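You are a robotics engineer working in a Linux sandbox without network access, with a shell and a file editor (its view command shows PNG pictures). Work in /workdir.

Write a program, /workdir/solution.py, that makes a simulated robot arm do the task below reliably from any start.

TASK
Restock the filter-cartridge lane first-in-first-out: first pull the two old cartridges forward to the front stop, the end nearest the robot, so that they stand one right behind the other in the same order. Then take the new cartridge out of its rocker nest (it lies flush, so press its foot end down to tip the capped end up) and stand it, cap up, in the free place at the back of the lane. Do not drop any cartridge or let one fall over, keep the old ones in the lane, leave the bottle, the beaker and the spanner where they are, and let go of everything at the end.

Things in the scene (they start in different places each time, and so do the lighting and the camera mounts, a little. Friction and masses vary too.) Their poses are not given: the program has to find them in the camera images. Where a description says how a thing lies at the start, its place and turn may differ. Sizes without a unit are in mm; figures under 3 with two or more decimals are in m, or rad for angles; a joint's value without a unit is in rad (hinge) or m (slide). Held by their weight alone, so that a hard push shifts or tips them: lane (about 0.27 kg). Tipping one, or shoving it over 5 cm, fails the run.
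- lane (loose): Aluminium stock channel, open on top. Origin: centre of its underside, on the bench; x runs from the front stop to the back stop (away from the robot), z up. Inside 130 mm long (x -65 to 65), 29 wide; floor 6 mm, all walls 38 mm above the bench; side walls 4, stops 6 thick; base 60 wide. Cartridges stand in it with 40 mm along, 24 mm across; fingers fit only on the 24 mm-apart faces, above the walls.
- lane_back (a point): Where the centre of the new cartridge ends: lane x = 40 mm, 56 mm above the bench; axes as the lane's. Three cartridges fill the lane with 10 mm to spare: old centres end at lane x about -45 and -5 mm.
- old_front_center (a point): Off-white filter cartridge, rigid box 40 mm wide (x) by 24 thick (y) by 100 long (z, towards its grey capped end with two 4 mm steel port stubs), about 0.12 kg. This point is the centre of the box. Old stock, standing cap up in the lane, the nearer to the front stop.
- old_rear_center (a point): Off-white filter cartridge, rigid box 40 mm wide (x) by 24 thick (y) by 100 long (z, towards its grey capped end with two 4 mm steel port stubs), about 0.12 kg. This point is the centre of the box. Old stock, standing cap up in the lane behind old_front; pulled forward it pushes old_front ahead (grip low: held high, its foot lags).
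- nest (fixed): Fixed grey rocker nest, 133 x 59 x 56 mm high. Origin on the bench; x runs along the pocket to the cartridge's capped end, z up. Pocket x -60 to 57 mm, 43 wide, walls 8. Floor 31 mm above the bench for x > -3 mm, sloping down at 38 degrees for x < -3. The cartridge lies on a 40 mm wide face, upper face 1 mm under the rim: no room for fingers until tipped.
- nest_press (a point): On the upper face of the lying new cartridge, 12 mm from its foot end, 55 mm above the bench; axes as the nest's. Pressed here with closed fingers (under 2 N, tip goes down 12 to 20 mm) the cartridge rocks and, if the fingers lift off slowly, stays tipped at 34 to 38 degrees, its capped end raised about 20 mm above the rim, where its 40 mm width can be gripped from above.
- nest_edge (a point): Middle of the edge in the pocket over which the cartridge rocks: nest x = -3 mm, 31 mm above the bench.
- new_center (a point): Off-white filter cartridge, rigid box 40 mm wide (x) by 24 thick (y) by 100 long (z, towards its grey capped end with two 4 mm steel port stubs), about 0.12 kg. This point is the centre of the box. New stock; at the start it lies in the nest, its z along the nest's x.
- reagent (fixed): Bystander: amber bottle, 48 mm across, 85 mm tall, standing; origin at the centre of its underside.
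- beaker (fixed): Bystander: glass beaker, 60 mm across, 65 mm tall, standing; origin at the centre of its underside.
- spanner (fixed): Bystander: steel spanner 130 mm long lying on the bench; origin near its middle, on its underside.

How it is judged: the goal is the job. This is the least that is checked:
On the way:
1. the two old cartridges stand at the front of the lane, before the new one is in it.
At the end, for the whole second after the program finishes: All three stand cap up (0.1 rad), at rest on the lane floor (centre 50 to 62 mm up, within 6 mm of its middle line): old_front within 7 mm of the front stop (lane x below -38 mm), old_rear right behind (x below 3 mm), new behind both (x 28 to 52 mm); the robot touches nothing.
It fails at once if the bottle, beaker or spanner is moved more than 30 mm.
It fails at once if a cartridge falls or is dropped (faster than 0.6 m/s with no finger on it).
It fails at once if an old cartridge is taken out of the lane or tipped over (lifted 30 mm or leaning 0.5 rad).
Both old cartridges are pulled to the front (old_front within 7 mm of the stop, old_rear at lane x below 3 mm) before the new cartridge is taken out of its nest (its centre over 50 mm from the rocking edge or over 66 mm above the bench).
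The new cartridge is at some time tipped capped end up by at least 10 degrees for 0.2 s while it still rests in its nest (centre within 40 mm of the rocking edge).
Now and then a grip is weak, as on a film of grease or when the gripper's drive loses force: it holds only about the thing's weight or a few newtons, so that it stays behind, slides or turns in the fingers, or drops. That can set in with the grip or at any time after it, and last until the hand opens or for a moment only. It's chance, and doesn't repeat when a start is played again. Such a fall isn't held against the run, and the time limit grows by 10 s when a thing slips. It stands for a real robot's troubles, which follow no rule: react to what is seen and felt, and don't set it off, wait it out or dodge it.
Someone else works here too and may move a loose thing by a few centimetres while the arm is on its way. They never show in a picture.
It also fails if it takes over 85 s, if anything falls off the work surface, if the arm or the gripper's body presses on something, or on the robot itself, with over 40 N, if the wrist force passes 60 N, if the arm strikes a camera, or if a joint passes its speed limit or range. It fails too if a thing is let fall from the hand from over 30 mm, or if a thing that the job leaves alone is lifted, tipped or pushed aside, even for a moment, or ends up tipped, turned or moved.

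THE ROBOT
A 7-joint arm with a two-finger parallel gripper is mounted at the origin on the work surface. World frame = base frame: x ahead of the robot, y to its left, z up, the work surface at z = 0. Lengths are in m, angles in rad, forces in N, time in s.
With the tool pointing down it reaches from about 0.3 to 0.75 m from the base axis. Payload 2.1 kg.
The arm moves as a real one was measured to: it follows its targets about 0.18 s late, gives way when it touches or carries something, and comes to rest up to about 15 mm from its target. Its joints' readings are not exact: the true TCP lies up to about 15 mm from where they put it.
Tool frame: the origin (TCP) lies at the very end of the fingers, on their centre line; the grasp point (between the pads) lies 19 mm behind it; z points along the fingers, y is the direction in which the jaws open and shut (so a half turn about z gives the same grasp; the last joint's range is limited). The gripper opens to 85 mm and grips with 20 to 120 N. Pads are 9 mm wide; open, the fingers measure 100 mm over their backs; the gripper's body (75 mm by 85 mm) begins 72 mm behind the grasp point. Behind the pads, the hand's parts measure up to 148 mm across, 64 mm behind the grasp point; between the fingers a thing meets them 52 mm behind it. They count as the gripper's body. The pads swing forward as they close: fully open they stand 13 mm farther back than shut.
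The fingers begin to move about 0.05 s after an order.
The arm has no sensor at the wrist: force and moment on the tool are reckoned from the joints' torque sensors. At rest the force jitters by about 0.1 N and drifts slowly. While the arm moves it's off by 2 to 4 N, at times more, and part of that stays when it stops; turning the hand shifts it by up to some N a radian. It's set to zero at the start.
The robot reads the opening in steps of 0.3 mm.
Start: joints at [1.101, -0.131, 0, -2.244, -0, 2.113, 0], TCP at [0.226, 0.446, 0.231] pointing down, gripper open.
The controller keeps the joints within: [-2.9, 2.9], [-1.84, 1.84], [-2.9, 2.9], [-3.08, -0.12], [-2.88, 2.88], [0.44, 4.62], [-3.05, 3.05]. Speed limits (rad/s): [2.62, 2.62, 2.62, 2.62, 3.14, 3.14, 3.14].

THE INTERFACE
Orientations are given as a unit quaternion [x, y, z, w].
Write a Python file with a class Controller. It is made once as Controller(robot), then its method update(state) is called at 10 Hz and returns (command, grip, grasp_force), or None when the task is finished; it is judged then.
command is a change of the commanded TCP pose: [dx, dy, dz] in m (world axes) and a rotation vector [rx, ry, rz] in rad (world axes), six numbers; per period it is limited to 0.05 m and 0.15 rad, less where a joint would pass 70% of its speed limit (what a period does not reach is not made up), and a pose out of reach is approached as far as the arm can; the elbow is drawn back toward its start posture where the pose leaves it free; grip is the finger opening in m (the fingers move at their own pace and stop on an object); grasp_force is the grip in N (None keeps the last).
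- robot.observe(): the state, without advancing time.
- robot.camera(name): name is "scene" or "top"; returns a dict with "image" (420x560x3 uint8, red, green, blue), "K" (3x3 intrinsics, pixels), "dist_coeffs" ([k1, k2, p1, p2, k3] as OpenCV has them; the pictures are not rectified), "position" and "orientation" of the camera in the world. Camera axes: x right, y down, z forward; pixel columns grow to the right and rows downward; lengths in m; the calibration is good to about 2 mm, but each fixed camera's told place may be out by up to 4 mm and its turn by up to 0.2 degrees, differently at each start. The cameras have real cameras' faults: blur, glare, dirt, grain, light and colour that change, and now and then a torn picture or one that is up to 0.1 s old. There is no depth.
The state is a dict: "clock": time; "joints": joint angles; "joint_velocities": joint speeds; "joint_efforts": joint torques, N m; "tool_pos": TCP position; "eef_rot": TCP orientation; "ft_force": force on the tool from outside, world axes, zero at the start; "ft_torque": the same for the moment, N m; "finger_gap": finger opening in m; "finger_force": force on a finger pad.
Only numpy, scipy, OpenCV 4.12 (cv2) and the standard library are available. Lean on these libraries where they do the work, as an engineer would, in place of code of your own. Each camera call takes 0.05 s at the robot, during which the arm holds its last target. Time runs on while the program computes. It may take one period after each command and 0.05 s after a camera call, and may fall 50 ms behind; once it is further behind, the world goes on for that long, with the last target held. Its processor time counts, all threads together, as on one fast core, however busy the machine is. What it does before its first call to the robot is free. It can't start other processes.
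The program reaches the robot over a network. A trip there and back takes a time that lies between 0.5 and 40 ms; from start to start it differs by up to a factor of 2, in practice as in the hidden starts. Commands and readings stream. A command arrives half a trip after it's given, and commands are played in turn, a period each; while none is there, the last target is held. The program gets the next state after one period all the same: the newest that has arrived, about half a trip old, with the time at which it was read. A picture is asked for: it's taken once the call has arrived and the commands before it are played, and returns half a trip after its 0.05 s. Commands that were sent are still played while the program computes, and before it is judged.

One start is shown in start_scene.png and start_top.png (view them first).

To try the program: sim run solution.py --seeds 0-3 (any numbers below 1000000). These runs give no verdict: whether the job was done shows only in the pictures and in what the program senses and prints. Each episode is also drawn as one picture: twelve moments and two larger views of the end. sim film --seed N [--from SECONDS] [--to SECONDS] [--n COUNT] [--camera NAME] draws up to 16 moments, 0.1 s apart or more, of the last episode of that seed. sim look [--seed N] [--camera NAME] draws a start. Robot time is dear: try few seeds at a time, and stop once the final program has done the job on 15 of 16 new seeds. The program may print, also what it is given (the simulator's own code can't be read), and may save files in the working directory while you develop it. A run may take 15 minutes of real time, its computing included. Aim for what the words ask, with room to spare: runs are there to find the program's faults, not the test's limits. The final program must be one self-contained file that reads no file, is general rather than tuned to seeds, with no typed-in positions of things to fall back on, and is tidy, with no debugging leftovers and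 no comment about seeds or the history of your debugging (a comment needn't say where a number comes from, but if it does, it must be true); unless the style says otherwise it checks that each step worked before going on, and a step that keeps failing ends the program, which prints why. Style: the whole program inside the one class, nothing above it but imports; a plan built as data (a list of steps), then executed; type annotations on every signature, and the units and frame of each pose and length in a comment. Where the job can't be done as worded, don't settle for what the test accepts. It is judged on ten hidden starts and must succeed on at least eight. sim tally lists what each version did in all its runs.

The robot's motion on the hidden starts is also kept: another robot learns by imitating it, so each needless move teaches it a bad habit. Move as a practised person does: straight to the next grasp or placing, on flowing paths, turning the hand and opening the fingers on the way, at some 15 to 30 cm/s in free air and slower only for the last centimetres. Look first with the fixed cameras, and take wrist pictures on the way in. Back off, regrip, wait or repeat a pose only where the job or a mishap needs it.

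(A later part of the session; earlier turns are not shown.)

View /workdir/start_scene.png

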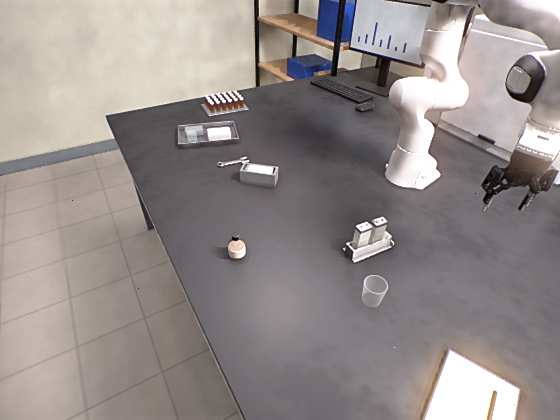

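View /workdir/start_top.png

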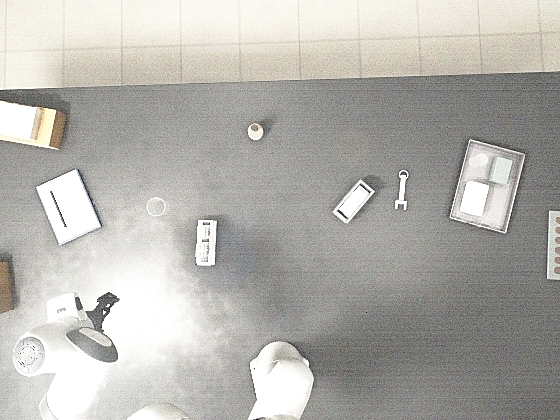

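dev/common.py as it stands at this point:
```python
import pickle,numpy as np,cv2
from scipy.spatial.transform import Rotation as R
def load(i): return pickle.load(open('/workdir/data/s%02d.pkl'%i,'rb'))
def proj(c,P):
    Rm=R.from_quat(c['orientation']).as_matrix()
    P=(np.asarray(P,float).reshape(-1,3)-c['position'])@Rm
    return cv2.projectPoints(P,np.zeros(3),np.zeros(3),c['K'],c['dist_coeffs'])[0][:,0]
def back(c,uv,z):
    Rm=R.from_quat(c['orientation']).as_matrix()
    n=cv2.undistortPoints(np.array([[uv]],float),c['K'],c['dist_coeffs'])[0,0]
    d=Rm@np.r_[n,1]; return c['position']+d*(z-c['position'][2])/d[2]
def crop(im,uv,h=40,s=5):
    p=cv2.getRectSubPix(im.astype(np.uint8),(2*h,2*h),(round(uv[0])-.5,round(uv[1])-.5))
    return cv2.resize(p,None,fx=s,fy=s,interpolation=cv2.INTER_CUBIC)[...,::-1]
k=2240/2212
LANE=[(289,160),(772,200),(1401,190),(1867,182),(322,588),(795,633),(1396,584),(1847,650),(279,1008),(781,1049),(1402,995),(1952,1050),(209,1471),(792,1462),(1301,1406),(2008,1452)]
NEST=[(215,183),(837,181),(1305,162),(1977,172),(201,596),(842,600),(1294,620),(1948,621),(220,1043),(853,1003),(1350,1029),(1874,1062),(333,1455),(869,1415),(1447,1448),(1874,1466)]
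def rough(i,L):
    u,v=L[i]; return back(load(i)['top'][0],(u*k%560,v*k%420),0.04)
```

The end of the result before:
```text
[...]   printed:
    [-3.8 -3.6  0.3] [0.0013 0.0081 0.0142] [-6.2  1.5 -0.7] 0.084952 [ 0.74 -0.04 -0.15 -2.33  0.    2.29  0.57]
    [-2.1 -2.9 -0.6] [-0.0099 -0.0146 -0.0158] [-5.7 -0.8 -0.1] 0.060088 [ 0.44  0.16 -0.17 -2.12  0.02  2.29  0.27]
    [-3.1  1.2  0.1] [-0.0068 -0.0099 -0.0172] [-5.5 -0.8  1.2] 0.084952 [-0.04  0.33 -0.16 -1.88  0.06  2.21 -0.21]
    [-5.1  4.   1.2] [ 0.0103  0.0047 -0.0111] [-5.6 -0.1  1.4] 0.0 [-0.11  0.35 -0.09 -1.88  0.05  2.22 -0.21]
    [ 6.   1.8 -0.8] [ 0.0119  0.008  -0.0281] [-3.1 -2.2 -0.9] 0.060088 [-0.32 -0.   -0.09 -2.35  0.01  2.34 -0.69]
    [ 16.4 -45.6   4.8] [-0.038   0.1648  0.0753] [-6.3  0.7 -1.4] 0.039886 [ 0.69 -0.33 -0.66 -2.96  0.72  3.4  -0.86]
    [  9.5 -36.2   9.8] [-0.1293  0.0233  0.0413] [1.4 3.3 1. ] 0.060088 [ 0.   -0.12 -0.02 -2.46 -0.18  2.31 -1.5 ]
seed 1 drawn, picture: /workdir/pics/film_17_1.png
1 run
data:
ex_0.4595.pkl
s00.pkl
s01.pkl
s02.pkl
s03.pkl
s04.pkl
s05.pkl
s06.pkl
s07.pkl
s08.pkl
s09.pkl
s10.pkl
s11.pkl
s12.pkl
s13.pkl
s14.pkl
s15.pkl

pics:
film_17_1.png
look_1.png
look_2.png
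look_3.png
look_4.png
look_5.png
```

```bash
cd /workdir/dev; python3 - <<'E'
from common import *
log,shots=pickle.load(open('../data/ex_0.4595.pkl','rb'))
rows=[]
for s in shots:
    p=s['state']['tool_pos'];q=R.from_quat(s['state']['eef_rot'])
    r=[]
    for c in('top','scene'):
        uv=proj(s[c][0],p+q.apply([0,0,-.07]))[0]
        im=crop(np.mean([x['image'] for x in s[c]],0),uv,54,5).copy()
        t=(proj(s[c][0],p)[0]-np.round(uv)+54.5)*5
        cv2.circle(im,tuple(t.astype(int).tolist()),3,(0,0,255),-1)
        r.append(im)
    rows.append(np.hstack(r))
cv2.imwrite('/tmp/a.png',np.vstack([np.hstack(rows[2*i:2*i+2]) for i in range(4)]))
np.set_printoptions(suppress=True,linewidth=200)
for s,c,cp in log[:62]+log[-50:]:
    print('%.2f'%s['clock'],(cp*1e3).round(1),(s['tool_pos']*1e3).round(1),s['ft_force'].round(1),round(s['finger_gap']*1e3,1))
E
```

View /tmp/a.png

View /workdir/pics/film_17_1.png

```text
0.00 [227.1 445.8 232. ] [226.6 446.2 232.2] [0. 0. 0.] 85.5
0.38 [230.3 443.  230.8] [226.6 446.2 232.2] [-0.1  0.1 -0.2] 85.0
0.47 [237.8 436.6 228. ] [226.6 446.2 232.2] [-0.2  0.3 -0. ] 85.0
0.57 [250.1 426.  223.4] [227.5 445.7 232.2] [-0.2 -0.1  0. ] 85.0
0.68 [267.2 411.3 217. ] [231.3 443.7 232.1] [-0.1  2.2 -0. ] 85.0
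0.78 [288.  393.4 209.2] [239.2 438.  230.6] [-1.3  3.3 -0.4] 85.0
0.88 [311.2 373.5 200.6] [252.1 427.9 226.6] [-2.2  3.6 -0.1] 85.0
0.97 [335.3 352.7 191.6] [269.9 413.7 220.5] [-1.2  2.4  1.9] 85.0
1.07 [358.6 332.8 182.9] [291.3 395.5 213. ] [-2.2  2.9  0.2] 85.0
1.18 [379.4 314.9 175.1] [314.6 374.7 204.9] [-2.7  2.6  0.5] 85.0
1.27 [396.4 300.3 168.8] [338.5 353.1 196.4] [-2.2  1.3 -0.1] 85.0
1.38 [408.8 289.6 164.2] [361.1 332.1 187.9] [-3.1 -0.1  0.4] 85.0
1.48 [416.3 283.2 161.4] [381.1 313.3 180. ] [-2.6  0.6  1.6] 85.0
1.57 [419.5 280.4 160.2] [396.7 297.5 172.5] [-4.1  0.7 -0.5] 85.0
1.68 [420. 280. 160.] [407.3 285.9 166.4] [-3.7  0.3 -0.4] 85.0
1.77 [420. 280. 160.] [413.4 279.1 162.3] [-5.7  0.5 -0.7] 85.0
1.88 [420. 280. 160.] [415.9 276.2 160.4] [-6.   0.9  0.3] 85.0
1.98 [420. 280. 160.] [416.4 275.7 160.1] [-5.2  1.3  1.8] 85.0
2.08 [420. 280. 160.] [416.3 276.  160.2] [-5.2  0.6  0.8] 85.0
2.17 [420. 280. 160.] [416.1 276.4 160.2] [-5.9  0.5 -0.2] 85.0
2.27 [420. 280. 160.] [416.  276.6 160.2] [-5.4  0.6 -0.1] 85.0
2.38 [420. 280. 160.] [416.  276.6 160.2] [-5.6  0.9 -0.3] 85.0
2.48 [420. 280. 160.] [416.  276.5 160.2] [-5.7  1.1 -0.4] 85.0
2.58 [420. 280. 160.] [416.1 276.4 160.2] [-6.   1.3 -0.5] 85.0
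2.67 [420. 280. 160.] [416.1 276.4 160.3] [-6.   1.4 -0.7] 85.0
2.77 [421.1 278.9 159.9] [416.2 276.4 160.3] [-6.2  1.5 -0.7] 85.0
3.17 [427.5 272.5 159.4] [416.2 276.3 160.3] [-6.4  1.7 -0.8] 82.6
3.27 [441.2 258.8 158.4] [416.4 276.  160.3] [-6.6  1.8 -0.8] 67.9
3.37 [461.3 238.7 156.8] [417.8 274.1 160.3] [-7.5  3.8  0.2] 60.1
3.47 [485. 215. 155.] [422.7 268.4 160.4] [-6.1  2.3  0.5] 60.1
3.57 [508.7 191.3 153.2] [433.7 256.9 160.3] [-6.9  2.3  0.3] 60.1
3.67 [528.8 171.2 151.6] [452.  237.8 160. ] [-6.7  2.6  1.1] 60.1
3.77 [542.5 157.5 150.6] [475.4 212.8 159.1] [-6.9  4.3 -1.4] 60.1
3.87 [548.9 151.1 150.1] [499.7 186.3 157.6] [-6.2  1.5  0.3] 60.1
3.97 [550. 150. 150.] [520.7 164.  155.4] [-5.8  0.5 -1. ] 60.1
4.07 [550. 150. 150.] [535.7 149.3 152.8] [-4.5  2.2 -1. ] 60.1
4.17 [550. 150. 150.] [544.2 142.7 150.5] [-5.6  1.   0.3] 60.1
4.27 [550. 150. 150.] [547.6 141.7 149.2] [-6.2  0.5 -0.1] 60.1
4.37 [550. 150. 150.] [548.1 143.6 148.9] [-7.5  1.2 -1.3] 60.1
4.47 [550. 150. 150.] [547.9 145.7 149.3] [-6.8 -0.9 -1.3] 60.1
4.57 [550. 150. 150.] [547.9 146.8 149.6] [-5.6 -0.6 -1.8] 60.1
4.67 [550. 150. 150.] [547.9 147.  149.6] [-6.2 -0.8 -1.1] 60.1
4.77 [550. 150. 150.] [548.  146.8 149.5] [-6.2 -0.2 -0.8] 60.1
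4.87 [550. 150. 150.] [548.  146.8 149.5] [-5.7 -0.5 -0.2] 60.1
4.97 [550. 150. 150.] [547.9 146.9 149.4] [-5.7 -1.1 -0.4] 60.1
5.07 [550.2 149.3 150. ] [547.9 147.1 149.4] [-5.7 -0.8 -0.1] 60.1
5.46 [551.3 144.8 150. ] [547.9 147.5 149.3] [-5.5  0.2  1.3] 62.4
5.56 [554.1 134.4 150. ] [547.9 147.4 149.3] [-5.4  0.5  1.4] 77.2
5.66 [558.5 117.1 150. ] [548.2 146.4 149.3] [-6.7  1.5  0.9] 85.0
5.76 [564.7  93.3 150. ] [549.4 142.1 149.3] [-5.2  1.4  1.3] 85.0
5.86 [572.2  64.3 150. ] [551.9 132.3 149.3] [-6.4  1.5 -0.1] 85.0
5.96 [580.6  31.8 150. ] [556.  115.8 149.7] [-7.3  2.7 -0.7] 85.0
6.06 [589.4  -1.8 150. ] [561.8  91.9 150.4] [-3.7  3.8 -0.3] 85.0
6.16 [597.8 -34.3 150. ] [569.   61.4 151.2] [-6.7  2.8 -0.9] 85.0
6.26 [605.3 -63.3 150. ] [576.6  27.1 151.9] [-6.3  3.4 -0.2] 85.0
6.36 [611.5 -87.1 150. ] [584.1  -7.6 152.4] [-5.3  2.3  0.1] 85.0
6.46 [ 615.9 -104.4  150. ] [591.1 -40.4 152.7] [-4.2  0.6 -1.6] 85.0
6.56 [ 618.7 -114.8  150. ] [597.4 -69.2 152.7] [-4.3  3.6 -0.9] 85.0
6.66 [ 619.8 -119.3  150. ] [603.  -92.4 152.4] [-6.1  1.5  0.5] 85.0
6.76 [ 620. -120.  150.] [ 607.4 -109.3  151.9] [-5.4 -1.   0.6] 85.0
6.86 [ 620. -120.  150.] [ 610.7 -120.   151.2] [-3.9  2.  -0.3] 85.0
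6.96 [ 620. -120.  150.] [ 612.9 -124.7  150.7] [-3.6  1.6  1. ] 85.0
18.23 [450.   0. 140.] [459.5 -36.4 149.8] [1.3 3.3 0.9] 60.1
18.32 [450.   0. 140.] [459.5 -36.2 149.8] [1.6 3.1 0.9] 60.1
18.43 [451.   0. 140.] [459.5 -36.2 149.8] [1.4 3.3 1. ] 60.1
18.82 [452.   0. 140.] [459.5 -36.3 149.8] [1.5 3.1 0.8] 60.1
18.92 [453.   0. 140.] [459.7 -36.3 149.9] [1.6 2.6 1.2] 60.1
19.02 [454.   0. 140.] [460.2 -36.3 150.1] [1.5 1.8 0.9] 60.1
19.12 [455.   0. 140.] [461.1 -36.3 150.3] [1.5 1.9 0.3] 60.1
19.22 [456.   0. 140.] [462.  -36.4 150.3] [1.6 2.1 0.7] 60.1
19.32 [457.   0. 140.] [463.  -36.4 150.3] [2.4 2.9 0.2] 60.1
19.42 [458.   0. 140.] [464.  -36.4 150.2] [ 2.8  2.4 -0.6] 60.1
19.52 [457.   0. 140.] [465.1 -36.5 150.2] [ 2.4  1.8 -0.1] 60.1
19.62 [456.   0. 140.] [466.1 -36.5 150.2] [1.8 2.2 0. ] 60.1
19.72 [455.   0. 140.] [466.7 -36.5 150.1] [ 0.5  2.5 -0.1] 60.1
19.82 [454.   0. 140.] [466.5 -36.6 150. ] [ 0.6  2.1 -0.3] 60.1
19.92 [453.   0. 140.] [466.3 -36.6 149.9] [ 1.   1.8 -0.3] 60.1
20.02 [452.   0. 140.] [466.1 -36.7 149.9] [ 1.1  1.8 -0.5] 60.1
20.12 [451.   0. 140.] [465.9 -36.7 149.8] [ 1.1  2.  -0.7] 60.1
20.22 [450.   0. 140.] [465.7 -36.8 149.8] [ 0.8  2.  -0.6] 60.1
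20.32 [450.   1. 140.] [465.5 -36.8 149.7] [ 1.2  2.1 -1.4] 60.1
20.42 [450.   2. 140.] [465.3 -36.9 149.7] [ 1.6  2.6 -1.6] 60.1
20.52 [450.   3. 140.] [465.2 -36.7 149.6] [ 1.8  2.2 -1. ] 60.1
20.62 [450.   4. 140.] [465.1 -36.2 149.6] [ 2.3  1.1 -0.4] 60.1
20.72 [450.   5. 140.] [465.1 -35.4 149.6] [1.8 0.6 1.4] 60.1
20.82 [450.   6. 140.] [465.1 -34.5 149.6] [1.9 0.4 0.7] 60.1
20.92 [450.   7. 140.] [465.1 -33.7 149.6] [ 1.3  0.9 -0.6] 60.1
21.02 [450.   8. 140.] [465.1 -33.  149.5] [2.8 1.5 0.1] 60.1
21.12 [450.   7. 140.] [465.1 -32.2 149.5] [2.4 0.6 0. ] 60.1
21.22 [450.   6. 140.] [465.1 -31.5 149.5] [ 4.   0.5 -0.7] 60.1
21.32 [450.   5. 140.] [465.1 -31.1 149.5] [ 3.2  2.1 -0.3] 60.1
21.42 [450.   4. 140.] [465.1 -31.2 149.5] [ 3.2  2.1 -0.1] 60.1
21.52 [450.   3. 140.] [465.  -31.6 149.5] [ 2.9  2.8 -0. ] 60.1
21.62 [450.   2. 140.] [465.  -32.2 149.5] [3.3 2.8 0.3] 60.1
21.72 [450.   1. 140.] [464.9 -33.  149.5] [2.4 3.4 0.1] 60.1
21.82 [450.   0. 140.] [464.9 -33.8 149.5] [3.6 4.5 0.5] 60.1
21.92 [450.   0. 141.] [464.8 -34.6 149.5] [2.  4.2 0.8] 60.1
22.02 [450.   0. 142.] [464.8 -35.4 149.5] [ 1.8  3.8 -0.7] 60.1
22.12 [450.   0. 143.] [464.7 -36.  149.5] [ 2.6  4.1 -0.4] 60.1
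22.22 [450.   0. 144.] [464.7 -36.3 149.5] [ 2.4  4.  -0.4] 60.1
22.32 [450.   0. 145.] [464.6 -36.3 149.5] [ 2.6  4.  -0.2] 60.1
22.42 [450.   0. 146.] [464.5 -36.3 149.5] [ 2.4  4.1 -0.1] 60.1
22.52 [450.   0. 147.] [464.3 -36.3 149.4] [2.4 4.  0.4] 60.1
22.62 [450.   0. 148.] [464.1 -36.4 149.4] [2.1 4.6 0.5] 60.1
22.72 [450.   0. 147.] [464.  -36.4 149.5] [2.4 4.9 0.1] 60.1
22.82 [450.   0. 146.] [464.  -36.5 150.2] [3.  4.  0.4] 60.1
22.92 [450.   0. 145.] [464.1 -36.6 150.8] [3.4 5.2 0.8] 60.1
23.02 [450.   0. 144.] [464.1 -36.6 150.9] [3.  5.6 0.9] 60.1
23.12 [450.   0. 143.] [464.1 -36.7 150.9] [2.9 5.6 1.2] 60.1
23.22 [450.   0. 142.] [464.1 -36.8 150.9] [3.3 5.6 1. ] 60.1
23.32 [450.   0. 141.] [464.1 -36.8 150.9] [3.2 5.5 1.2] 60.1
23.42 [450.   0. 140.] [464.1 -36.9 150.9] [3.3 5.5 1.1] 60.1
```

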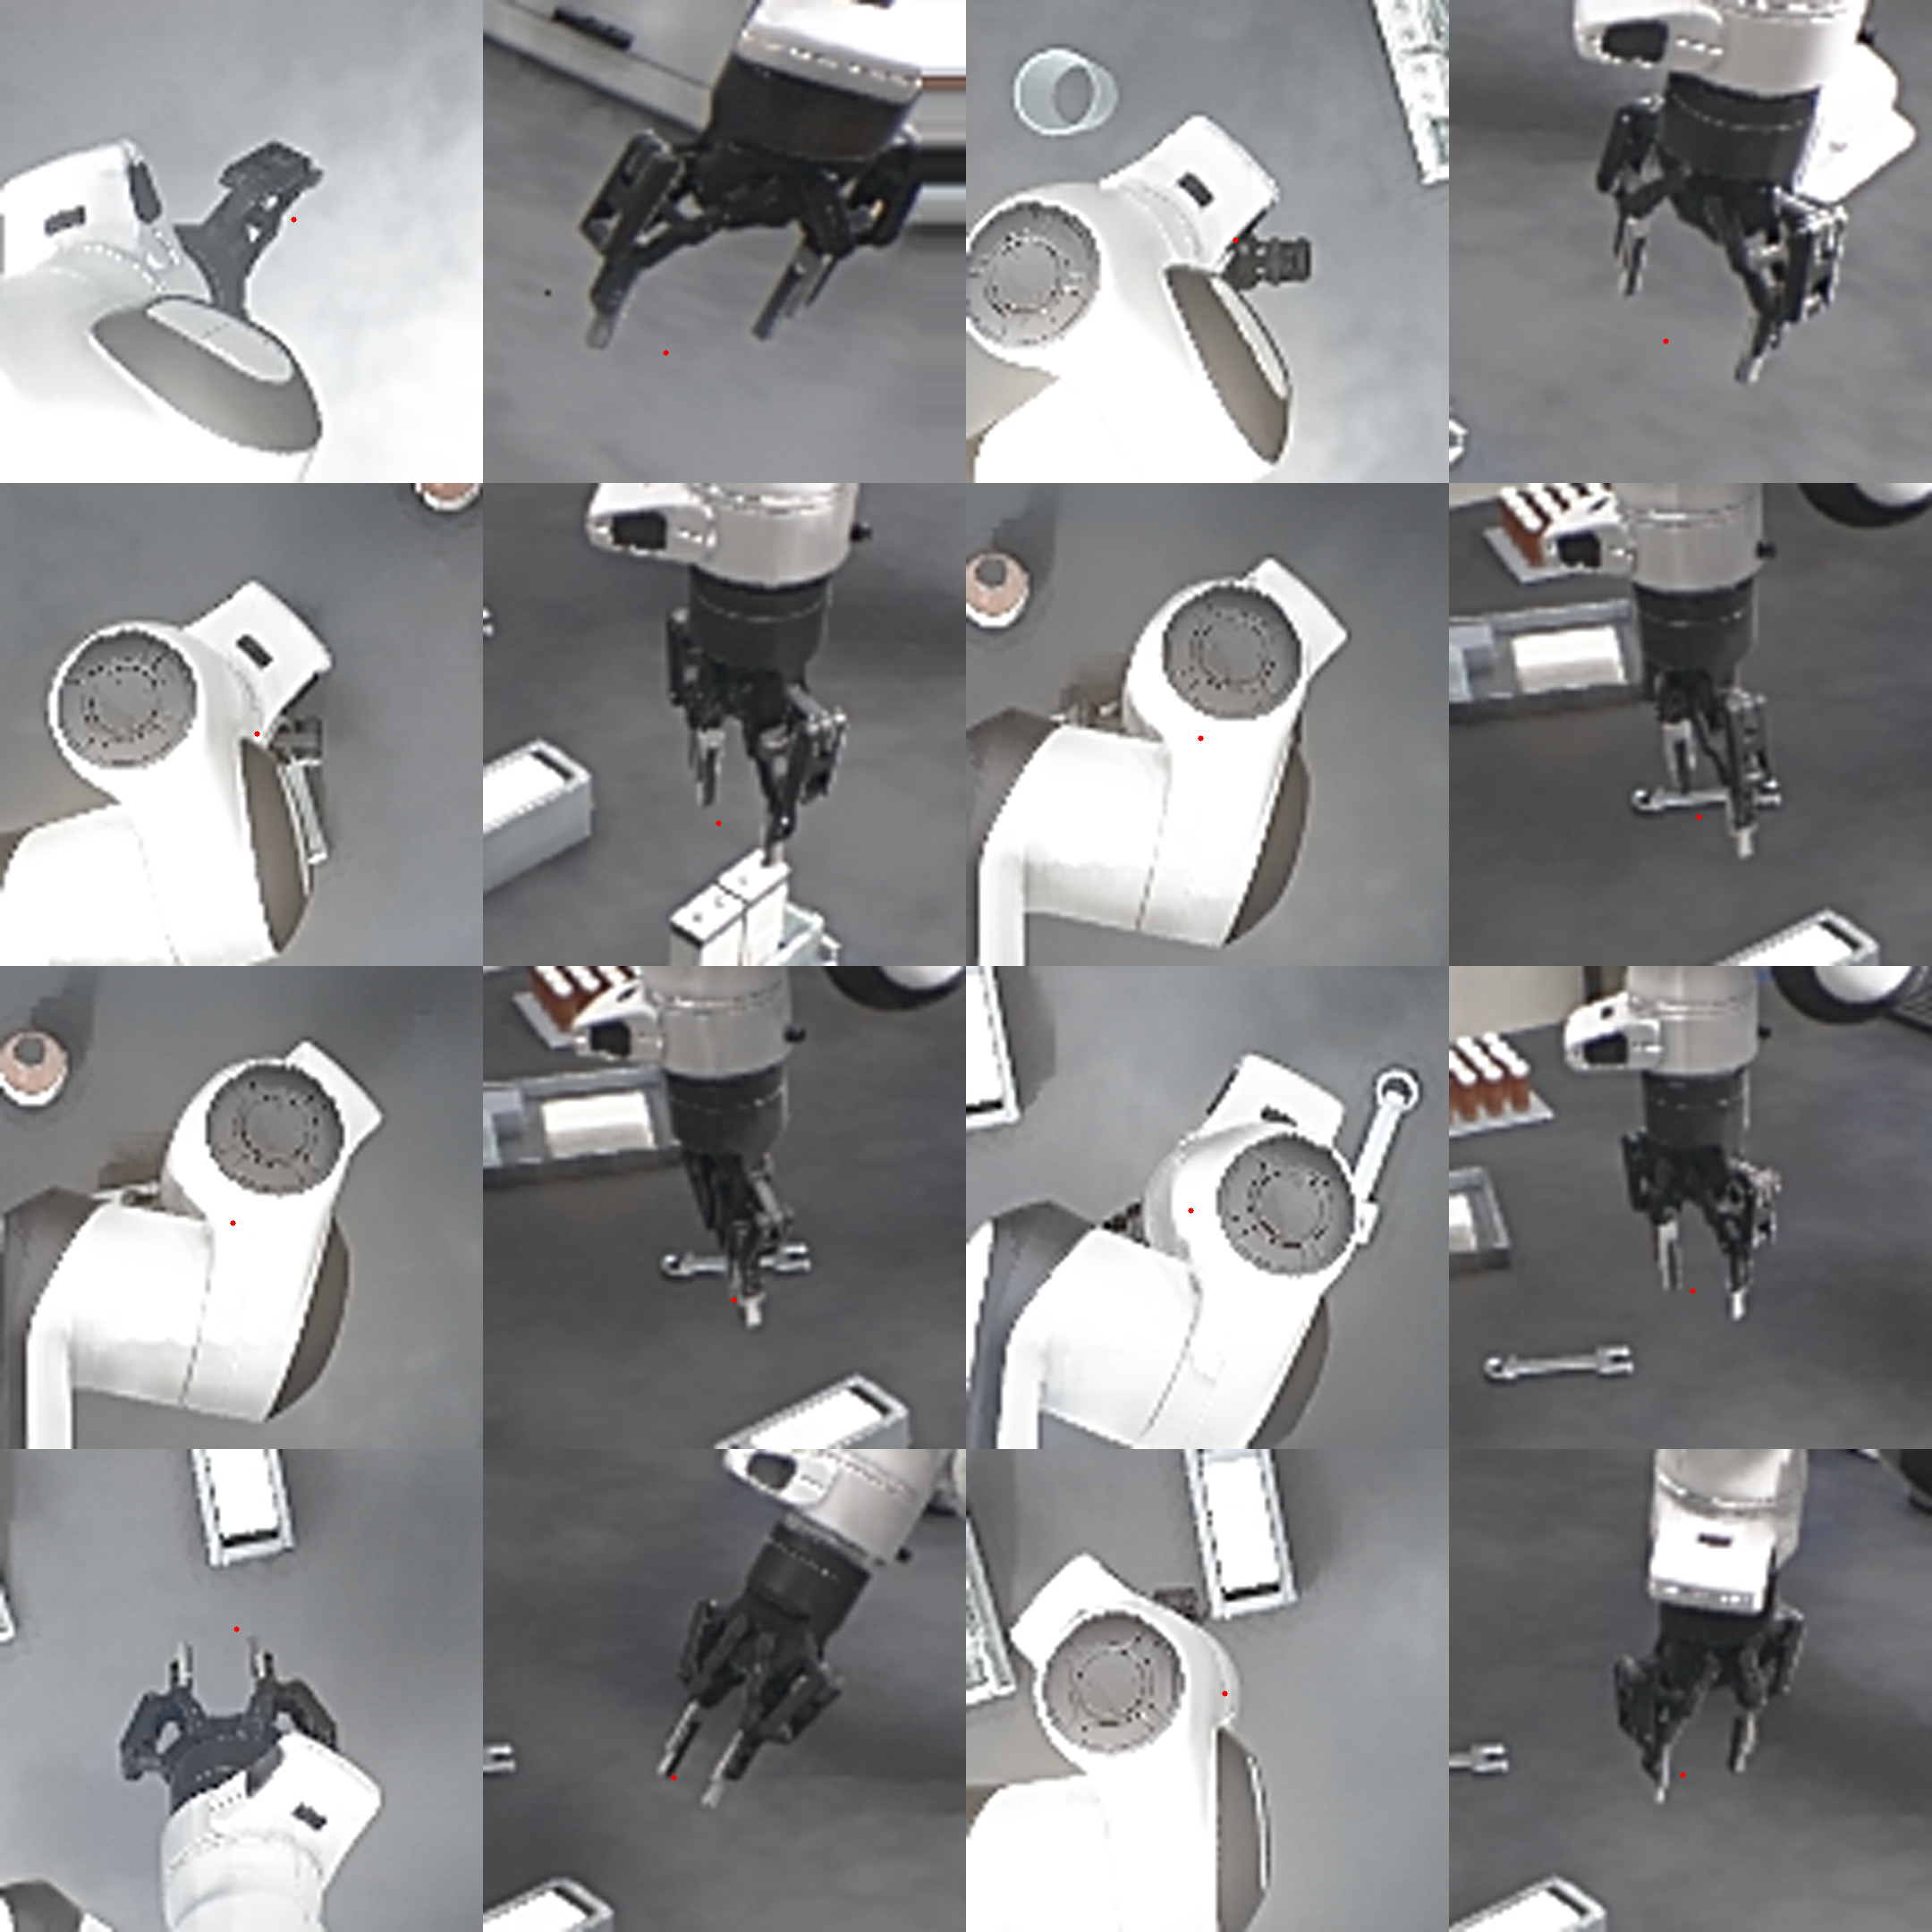

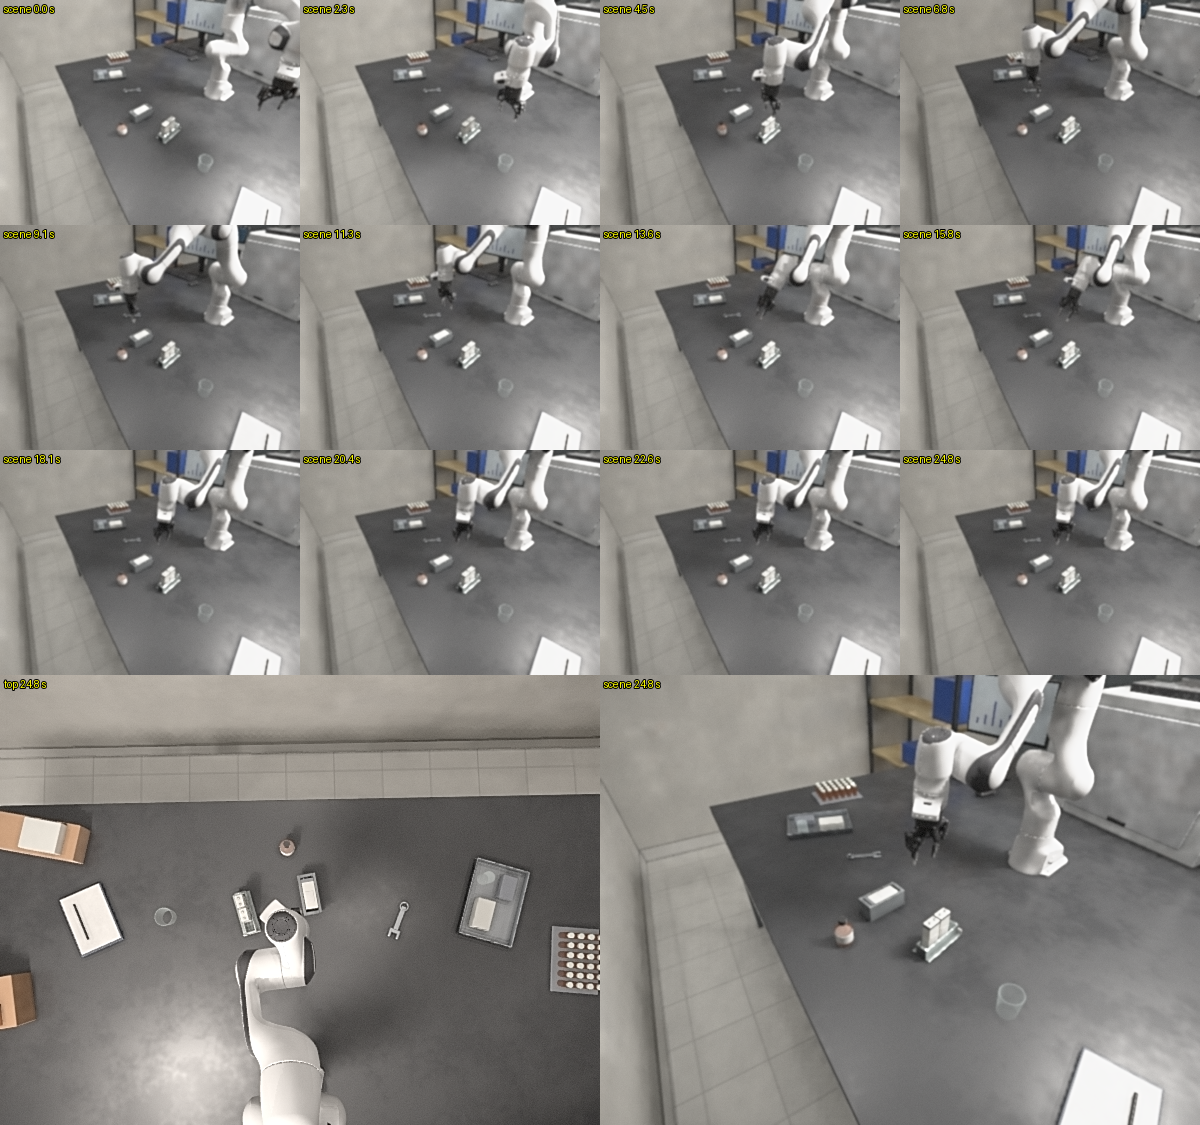

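```bash
cd /workdir/dev; cat >> common.py <<'E'
DH=[(0,.333,0),(0,0,-np.pi/2),(0,.316,np.pi/2),(.0825,0,np.pi/2),(-.0825,.384,-np.pi/2),(0,0,np.pi/2),(.088,0,np.pi/2)]
def fk(q):
    T=np.eye(4);out=[]
    for (a,d,al),t in zip(DH,q):
        ca,sa,c,s=np.cos(al),np.sin(al),np.cos(t),np.sin(t)
        T=T@np.array([[c,-s,0,a],[s*ca,c*ca,-sa,-d*sa],[s*sa,c*sa,ca,d*ca],[0,0,0,1]]);out.append(T)
    return out
def jac(q,p):
    return np.array([np.r_[np.cross(T[:3,2],p-T[:3,3]),T[:3,2]] for T in fk(q)]).T
np.set_printoptions(suppress=True,linewidth=200,precision=4)
E
python3 - <<'E'
from common import *
log,shots=pickle.load(open('../data/ex_0.4595.pkl','rb'))
for s in shots:
    s=s['state'];T=fk(s['joints'])[-1]
    print(T[:3,:3].T@(s['tool_pos']-T[:3,3]),(R.from_matrix(T[:3,:3]).inv()*R.from_quat(s['eef_rot'])).as_rotvec())
q=R.from_quat(log[0][0]['eef_rot']);p=log[0][0]['tool_pos'].copy()
for i,(s,c,cp) in enumerate(log[:112]):
    e=np.r_[p-s['tool_pos'],(q*R.from_quat(s['eef_rot']).inv()).as_rotvec()]
    J=jac(s['joints'],s['tool_pos'])
    if i%2==0: print('%.2f'%s['clock'],(np.linalg.pinv(J)@e*1e3).round(0),(s['joint_velocities']*100).round(0),s['joint_efforts'].round(1))
    p=p+c[0][:3];q=R.from_rotvec(c[0][3:])*q
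print()
for s,c,cp in log[-52:]: print(((s['joints']-log[-52][0]['joints'])*1e3).round(1),s['joint_efforts'].round(1))
E
```

```text
[-0.     -0.      0.2984] [0. 0. 0.]
[-0.     -0.      0.2984] [ 0. -0.  0.]
[-0.     -0.      0.2984] [ 0. -0.  0.]
[-0.     -0.      0.2984] [0. 0. 0.]
[ 0.     -0.      0.2984] [0. 0. 0.]
[ 0.     -0.      0.2984] [0. 0. 0.]
[-0.     -0.      0.2984] [ 0. -0.  0.]
[0.     0.     0.2984] [-0.  0. -0.]
0.00 [0. 0. 0. 0. 0. 0. 0.] [-0.  0.  0.  0.  0.  0.  0.] [ -0.  -26.1  -0.1  22.9   0.7   2.3   0.1]
0.47 [-5. -2. -4. -6. -1.  4. 12.] [ 0.  0.  0. -0.  0.  0. -0.] [ -0.5 -26.1  -0.6  22.7   0.7   2.3   0.2]
0.68 [-28. -12. -20. -37.  -4.  25.  69.] [-7. -0. -6. -1. -0. -0. 14.] [ -1.6 -25.8  -1.5  20.9   0.6   2.2   0.6]
0.88 [-55. -21. -39. -72. -11.  57. 132.] [-22.  -0. -17. -13.  -0.  11.  41.] [ -3.2 -25.9  -3.1  20.7   0.2   2.6   0.8]
1.07 [-70.  -6. -48. -67. -19.  70. 175.] [-37.   1. -25. -20.  -0.  22.  60.] [ -2.3 -25.   -2.1  20.9  -0.1   2.6   0.7]
1.27 [-65.  25. -43. -33. -20.  64. 178.] [-40.  12. -26. -10.   0.  23.  65.] [ -1.1 -24.9  -0.6  21.3  -0.2   2.8   0.6]
1.48 [-39.  37. -27.  -4. -13.  46. 141.] [-32.  19. -18.   0.   0.  19.  55.] [ -0.4 -25.1   0.1  20.9   0.    2.7   0.5]
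1.68 [-12.  24.  -7.   9.  -7.  21.  83.] [-19.  13.  -5.  -0.   0.  12.  33.] [ -0.4 -27.5  -0.   23.1   0.3   3.1   0.5]
1.88 [ 1. 11.  3. 10. -6.  8. 41.] [-4.  2.  0.  0. -0.  3. 12.] [ -2.  -27.4  -0.7  23.7   0.3   3.3   0.5]
2.08 [ 2. 11.  3. 11. -6.  6. 27.] [-3. -0.  5.  0. -0.  0.  4.] [ -2.2 -26.9  -0.4  23.2   0.4   3.1   0.4]
2.27 [ 1. 11.  2. 11. -6.  6. 23.] [-6.  0.  5.  0.  0.  0.  1.] [ -2.2 -27.5  -0.5  23.7   0.3   3.3   0.4]
2.48 [ 1. 11.  2. 11. -5.  6. 22.] [-5. -0.  5.  0.  0.  0. -0.] [ -2.6 -27.7  -0.8  23.8   0.3   3.3   0.5]
2.67 [ 2. 11.  3. 11. -5.  6. 22.] [-5. -0.  5.  0. -0.  0. -0.] [ -2.7 -27.8  -1.   23.9   0.3   3.3   0.5]
3.17 [ 0. 12.  1. 12. -5.  6. 18.] [-1. -0.  1. -0.  0.  0.  0.] [ -3.  -27.9  -1.3  24.    0.3   3.4   0.5]
3.37 [-24.  31. -25.  30.  -3.   6. -39.] [-8.  0. -0. -0. -0.  1.  0.] [ -5.1 -26.9  -3.6  23.9   0.2   3.2   0.1]
3.57 [ -59.   71.  -63.   70.    6.    2. -141.] [-28.  12. -13.  14.  -0.   1. -33.] [ -4.7 -26.4  -4.5  24.1   0.2   3.2  -0.7]
3.77 [ -61.  103.  -57.  106.   32.   -8. -164.] [-41.  32. -24.  35.   0.   0. -61.] [ -4.2 -29.1  -4.   24.8   1.1   3.3  -0.4]
3.97 [ -32.   80.  -15.   89.   46.  -22. -104.] [-33.  35. -10.  37.   7.   0. -46.] [  0.1 -31.9  -0.3  24.5   1.4   2.8  -0.5]
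4.17 [ -6.  30.   7.  43.  33. -27. -45.] [ -8.  16.   0.  16.   2.  -1. -12.] [ -0.5 -33.7  -0.2  24.1   1.5   2.5  -0.5]
4.37 [ -6.  16.   7.  28.  30. -24. -38.] [-3.  1.  7.  2. -0. -1.  0.] [ -2.4 -34.7  -1.7  25.7   1.3   3.   -0.6]
4.57 [ -8.  15.   4.  25.  27. -22. -36.] [-6. -0.  7.  1. -0. -1.  0.] [ -1.2 -34.9  -0.4  25.5   1.2   2.8  -0.6]
4.77 [ -7.  15.   4.  25.  24. -22. -33.] [-7. -0.  6.  0. -0.  0.  0.] [ -1.2 -34.4  -0.3  25.1   1.1   2.8  -0.7]
4.97 [ -6.  14.   4.  24.  21. -22. -31.] [-6.  0.  6.  0. -0.  0.  0.] [ -0.7 -34.3   0.3  24.8   1.    2.6  -0.7]
5.46 [ -6.  14.   3.  24.  17. -22. -30.] [-1. -0.  1.  0.  0. -0. -0.] [ -1.5 -33.3  -0.4  23.8   1.    2.3  -0.5]
5.66 [-21.  13.  -8.  23.  19. -21. -58.] [-6.  0.  2.  0. -0.  0. -2.] [ -2.9 -33.6  -1.7  24.3   0.8   2.5  -0.7]
5.86 [ -50.   16.  -27.   26.   24.  -21. -113.] [-23.   0.  -1.   0.   0.   0. -23.] [ -3.6 -34.1  -3.3  24.8   0.8   2.6  -0.7]
6.06 [ -75.   34.  -42.   46.   34.  -26. -160.] [-37.   5. -12.   8.   0.  -2. -48.] [ -4.1 -33.7  -4.4  24.1   1.3   2.3  -0.5]
6.26 [ -83.   63.  -37.   83.   52.  -35. -176.] [-45.  15. -16.  22.   4.  -6. -62.] [ -2.5 -34.2  -3.1  25.    1.7   2.7  -0.5]
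6.46 [ -72.   80.  -19.  107.   55.  -44. -149.] [-44.  25. -10.  35.  10. -10. -57.] [  0.3 -36.4  -0.8  25.1   1.6   2.6  -0.6]
6.66 [-45.  67.  -0.  93.  44. -43. -96.] [-33.  24.  -0.  33.   6. -11. -36.] [  0.2 -37.2  -1.3  24.7   1.6   2.5  -0.5]
6.86 [-19.  37.  11.  55.  33. -32. -51.] [-13.  13.   0.  18.   1.  -6. -13.] [ -0.4 -39.2  -0.8  24.6   1.7   2.4  -0.4]
7.06 [-12.  21.  12.  34.  28. -25. -38.] [-6.  2.  8.  5. -0. -2. -0.] [ -0.  -39.3  -0.2  24.3   1.4   2.3  -0.6]
7.26 [-13.  19.   8.  30.  22. -23. -34.] [-6. -0.  8.  1. -0. -0. -0.] [  0.1 -39.5   0.1  25.3   1.1   2.6  -0.6]
7.46 [-11.  18.   6.  29.  17. -23. -31.] [-7. -0.  7.  0.  0. -0.  0.] [  0.5 -39.4   0.7  25.4   0.8   2.7  -0.6]
7.66 [ -9.  18.   5.  29.  12. -22. -27.] [-6.  0.  6.  0.  0. -0.  0.] [  0.6 -39.4   0.9  25.1   0.6   2.6  -0.6]
7.86 [ -7.  17.   4.  28.   7. -22. -24.] [-6. -0.  6.  1.  0.  0. -0.] [  0.3 -38.9   0.8  24.4   0.4   2.3  -0.6]
8.35 [ -6.  19.   2.  26.   2. -19. -21.] [-3. -0.  3.  0.  0.  0.  0.] [  1.  -38.5   1.6  23.9   0.2   2.1  -0.6]
8.55 [ -5.  25.   2.  21.   1.  -6. -20.] [-4.  1.  5.  0.  0.  0. -0.] [  0.5 -37.7   1.2  23.4   0.    2.4  -0.5]
8.75 [ -4.  26.   1.  16.  -2.   7. -18.] [-5.  4.  5.  0. -0. -0.  0.] [ -0.9 -38.7  -0.1  23.8  -0.1   3.1  -0.3]
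8.95 [ -3.  18.   0.  15.  -5.   9. -16.] [-4.  4.  4. -0. -0.  2.  0.] [ -0.6 -40.    0.2  24.4  -0.2   3.4  -0.3]
9.15 [ -2.  14.  -1.  15.  -8.   6. -14.] [-4. -0.  4. -0. -1.  1.  0.] [  0.4 -39.6   1.3  23.7  -0.3   3.1  -0.4]
9.35 [ -1.  14.  -1.  15.  -9.   5. -12.] [-3. -0.  3. -0. -1.  0. -0.] [ -0.3 -39.5   0.7  23.7  -0.3   3.1  -0.3]
9.55 [ -1.  14.  -1.  15.  -9.   5. -10.] [-3.  0.  3. -0. -1.  0. -0.] [ -0.2 -39.6   0.8  23.7  -0.3   3.1  -0.3]
9.75 [-0. 13. -2. 15. -9.  5. -8.] [-3.  0.  3. -0. -1.  0.  0.] [ -0.5 -39.1   0.7  23.3  -0.3   3.   -0.2]
9.95 [-0. 13. -2. 15. -9.  5. -7.] [-3.  0.  2. -0. -1.  0.  0.] [ -0.1 -39.5   1.1  23.9  -0.3   3.2  -0.2]
10.44 [ -7. -12.  -3. -22. -11.  17. -32.] [-2. -0.  1.  0. -1. -0. -0.] [ -0.5 -39.5   0.9  22.9  -0.3   3.   -0.3]
10.64 [ -38. -120.   -7. -180.  -13.   68. -135.] [-12.  -9.  -0. -18.  -4.   8. -29.] [ -3.  -43.   -1.4  21.   -0.3   3.3  -0.7]
10.84 [ -56. -204.  -15. -286.  -16.   96. -203.] [-34. -49.  -1. -73.  -4.  21. -76.] [ -2.9 -42.8  -2.8  21.4  -0.3   3.2  -0.5]
11.04 [ -39. -171.  -19. -226.  -19.   75. -171.] [-32. -66. -12. -83.  -5.  16. -86.] [  0.  -37.1  -0.1  22.4  -0.3   3.5  -0.4]
11.24 [  -7.  -76.   -5. -101.  -17.   43.  -72.] [-16. -42.  -5. -50.  -3.  10. -44.] [  2.5 -31.2   2.5  22.2  -0.3   3.4  -0.5]
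11.44 [  0. -27.   0. -40. -15.  26. -29.] [ -0. -10.   1. -13.  -0.   5.  -7.] [  1.1 -29.3   2.   21.   -0.4   3.   -0.6]
11.64 [ -1. -22.  -1. -29. -14.  20. -23.] [-0. -0.  2. -1. -0.  2. -1.] [  0.2 -29.7   1.7  20.5  -0.3   3.   -0.6]
11.84 [ -2. -22.  -2. -28. -14.  18. -23.] [-2.  0.  2.  0. -0.  0. -0.] [  0.9 -30.2   2.5  21.   -0.3   3.1  -0.7]
12.04 [ -2. -22.  -2. -28. -14.  18. -23.] [-3.  0.  3.  0. -0. -0.  0.] [  1.  -30.2   2.6  20.9  -0.3   3.1  -0.8]
12.24 [ -2. -22.  -2. -28. -14.  18. -23.] [-3.  0.  3. -0. -0.  0. -0.] [  0.9 -30.1   2.5  20.8  -0.4   3.1  -0.7]
12.73 [  1. -46.   1. -64.   5.  53. -19.] [-1. -0.  2. -1. -0.  4. -0.] [  0.8 -29.9   2.4  20.3  -0.1   3.1  -0.6]

[0. 0. 0. 0. 0. 0. 0.] [ -2.8 -23.7  -1.4  21.6  -0.7   1.5  -0.5]
[-0.  -0.   0.4 -0.  -0.  -0.  -0. ] [ -2.6 -23.6  -1.1  21.4  -0.7   1.4  -0.5]
[-0.  -0.   0.8 -0.   0.  -0.1  0. ] [ -2.3 -23.5  -0.7  21.3  -0.6   1.4  -0.5]
[-0.2 -0.   1.3 -0.  -0.  -0.1  0. ] [ -2.2 -23.5  -0.6  21.2  -0.7   1.3  -0.6]
[-0.8 -0.   2.  -0.   0.  -0.1 -0. ] [ -2.3 -23.4  -0.7  21.2  -0.6   1.4  -0.5]
[-2.6 -0.   3.8  0.  -0.  -0.1 -0. ] [ -2.2 -23.4  -0.6  21.2  -0.6   1.4  -0.6]
[-3.   0.2  4.1  0.4  0.  -0.1  0. ] [ -1.9 -23.2  -0.4  21.   -0.7   1.3  -0.6]
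[-3.6  1.2  4.8  2.  -0.  -0.3  0. ] [ -1.6 -23.3  -0.1  21.2  -0.5   1.4  -0.6]
[-4.2  3.1  5.5  4.6  0.  -0.6  0. ] [ -1.6 -23.7  -0.1  21.4  -0.6   1.5  -0.6]
[-4.9  5.7  6.3  7.6  0.  -0.9 -0. ] [ -1.8 -23.7  -0.2  21.2  -0.5   1.4  -0.7]
[-5.6  8.6  7.  10.8  0.  -1.3 -0. ] [ -2.1 -24.   -0.5  21.2  -0.6   1.4  -0.6]
[-6.3 11.6  7.7 14.   0.  -1.6 -0. ] [ -1.8 -24.5  -0.3  21.4  -0.6   1.4  -0.7]
[-6.9 14.5  8.4 17.3  0.  -2.  -0. ] [ -1.6 -24.4   0.   21.3  -0.5   1.4  -0.7]
[-7.5 17.4  9.  20.6 -0.  -2.5 -0.1] [ -1.7 -24.5  -0.2  21.4  -0.5   1.5  -0.6]
[-8.  19.5  9.6 22.8 -0.  -2.8 -0.1] [ -2.  -24.8  -0.4  21.9  -0.4   1.6  -0.5]
[-8.6 19.9 10.1 22.9  0.  -3.2 -0.1] [ -1.7 -24.9  -0.2  21.8  -0.4   1.6  -0.5]
[-9.1 19.9 10.6 22.9  0.  -3.9 -0.1] [ -1.6 -25.   -0.1  21.5  -0.5   1.6  -0.6]
[-9.6 19.9 11.1 22.9 -0.  -4.6 -0.1] [ -1.6 -25.2  -0.1  21.3  -0.4   1.6  -0.5]
[-10.1  19.9  11.6  22.9   0.   -5.3  -0.1] [ -1.7 -25.4  -0.2  21.3  -0.4   1.7  -0.5]
[-10.7  19.9  12.1  22.9  -0.   -6.   -0.1] [ -1.7 -25.5  -0.2  21.1  -0.4   1.6  -0.6]
[-11.2  19.9  12.6  22.9   0.   -6.6  -0.2] [ -1.7 -25.9  -0.2  21.2  -0.4   1.7  -0.6]
[-11.7  19.9  13.1  23.    0.   -7.3  -0.2] [ -1.9 -26.1  -0.4  20.9  -0.4   1.6  -0.6]
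[-12.1  19.9  13.9  22.9   0.   -7.8  -0.2] [ -1.7 -25.8  -0.2  20.6  -0.4   1.6  -0.6]
[-12.1  19.9  15.2  22.9   0.   -8.1  -0.2] [ -1.1 -25.5   0.4  20.2  -0.4   1.4  -0.6]
[-12.1  19.9  17.   22.9   0.   -8.4  -0.2] [ -0.9 -24.6   0.6  19.6  -0.4   1.4  -0.5]
[-12.1  19.9  19.   22.9   0.   -8.7  -0.2] [ -0.8 -25.    0.7  19.9  -0.3   1.4  -0.5]
[-12.1  19.9  20.8  22.9  -0.   -8.9  -0.2] [ -1.  -25.6   0.3  20.6  -0.2   1.6  -0.4]
[-12.1  19.9  22.5  22.9   0.   -9.1  -0.2] [ -1.1 -25.3   0.2  19.8  -0.3   1.3  -0.4]
[-12.1  19.9  24.1  22.9   0.   -9.3  -0.2] [ -0.6 -25.3   0.6  19.9  -0.2   1.4  -0.4]
[-12.1  19.9  25.8  22.9   0.   -9.6  -0.2] [ -0.5 -25.6   0.7  19.8  -0.3   1.3  -0.5]
[-12.1  19.9  26.7  22.9  -0.   -9.7  -0.2] [ -1.5 -25.5  -0.2  19.9  -0.3   1.3  -0.4]
[-12.3  19.9  26.7  22.9   0.   -9.7  -0.2] [ -1.6 -25.4  -0.5  19.8  -0.3   1.3  -0.4]
[-13.   19.9  26.7  22.9  -0.   -9.7  -0.2] [ -2.  -25.4  -0.9  19.9  -0.4   1.3  -0.5]
[-14.4  19.9  26.7  22.9   0.   -9.7  -0.2] [ -1.9 -25.2  -0.8  19.6  -0.4   1.2  -0.6]
[-16.2  19.9  26.7  22.9   0.   -9.7  -0.2] [ -2.3 -25.3  -1.3  20.   -0.4   1.4  -0.5]
[-17.9  19.9  26.7  22.9   0.   -9.7  -0.2] [ -2.7 -25.1  -1.8  19.5  -0.6   1.1  -0.6]
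[-19.6  19.9  26.7  22.9   0.   -9.7  -0.2] [ -2.7 -25.   -1.9  19.9  -0.6   1.3  -0.5]
[-21.3  19.9  26.7  22.9  -0.   -9.7  -0.2] [ -2.5 -25.7  -1.7  20.6  -0.5   1.5  -0.6]
[-22.6  19.9  26.7  22.9   0.   -9.7  -0.2] [ -2.6 -25.8  -1.7  20.4  -0.5   1.4  -0.7]
[-23.1  19.9  26.7  22.9   0.   -9.7  -0.2] [ -2.5 -26.1  -1.7  20.6  -0.5   1.4  -0.6]
[-23.2  19.9  26.7  22.9  -0.   -9.8  -0.2] [ -2.6 -26.2  -1.7  20.7  -0.5   1.3  -0.6]
[-23.2  19.9  26.7  22.9   0.  -10.3  -0.2] [ -2.6 -26.4  -1.7  20.9  -0.5   1.3  -0.6]
[-23.2  19.9  26.7  22.9   0.  -11.   -0.3] [ -2.6 -26.4  -1.6  20.9  -0.4   1.2  -0.6]
[-23.2  19.9  26.7  23.   -0.  -11.7  -0.6] [ -2.9 -26.6  -1.8  21.2  -0.4   1.3  -0.6]
[-23.2  19.7  26.7  23.3   0.  -12.9  -0.9] [ -3.  -26.9  -2.   21.3  -0.5   1.2  -0.6]
[-23.2  18.8  26.7  24.3   0.  -14.9  -1.2] [ -2.5 -26.7  -1.5  21.   -0.4   1.2  -0.7]
[-23.2  17.7  26.7  24.8   0.  -16.2  -1.5] [ -3.1 -26.2  -2.   20.5  -0.5   1.1  -0.7]
[-23.3  17.5  26.7  24.8   0.  -16.2  -1.5] [ -3.3 -25.9  -2.2  20.4  -0.6   1.1  -0.6]
[-23.5  17.5  26.7  24.8  -0.  -16.2  -1.5] [ -3.3 -25.5  -2.2  20.1  -0.6   1.2  -0.6]
[-23.6  17.5  26.7  24.8   0.  -16.2  -1.5] [ -3.3 -25.4  -2.1  19.8  -0.6   1.1  -0.7]
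[-23.7  17.5  26.7  24.8   0.  -16.2  -1.5] [ -3.3 -25.1  -2.   19.6  -0.6   1.2  -0.7]
[-23.8  17.5  26.7  24.8   0.  -16.2  -1.5] [ -3.3 -24.8  -2.   19.4  -0.6   1.2  -0.6]
```

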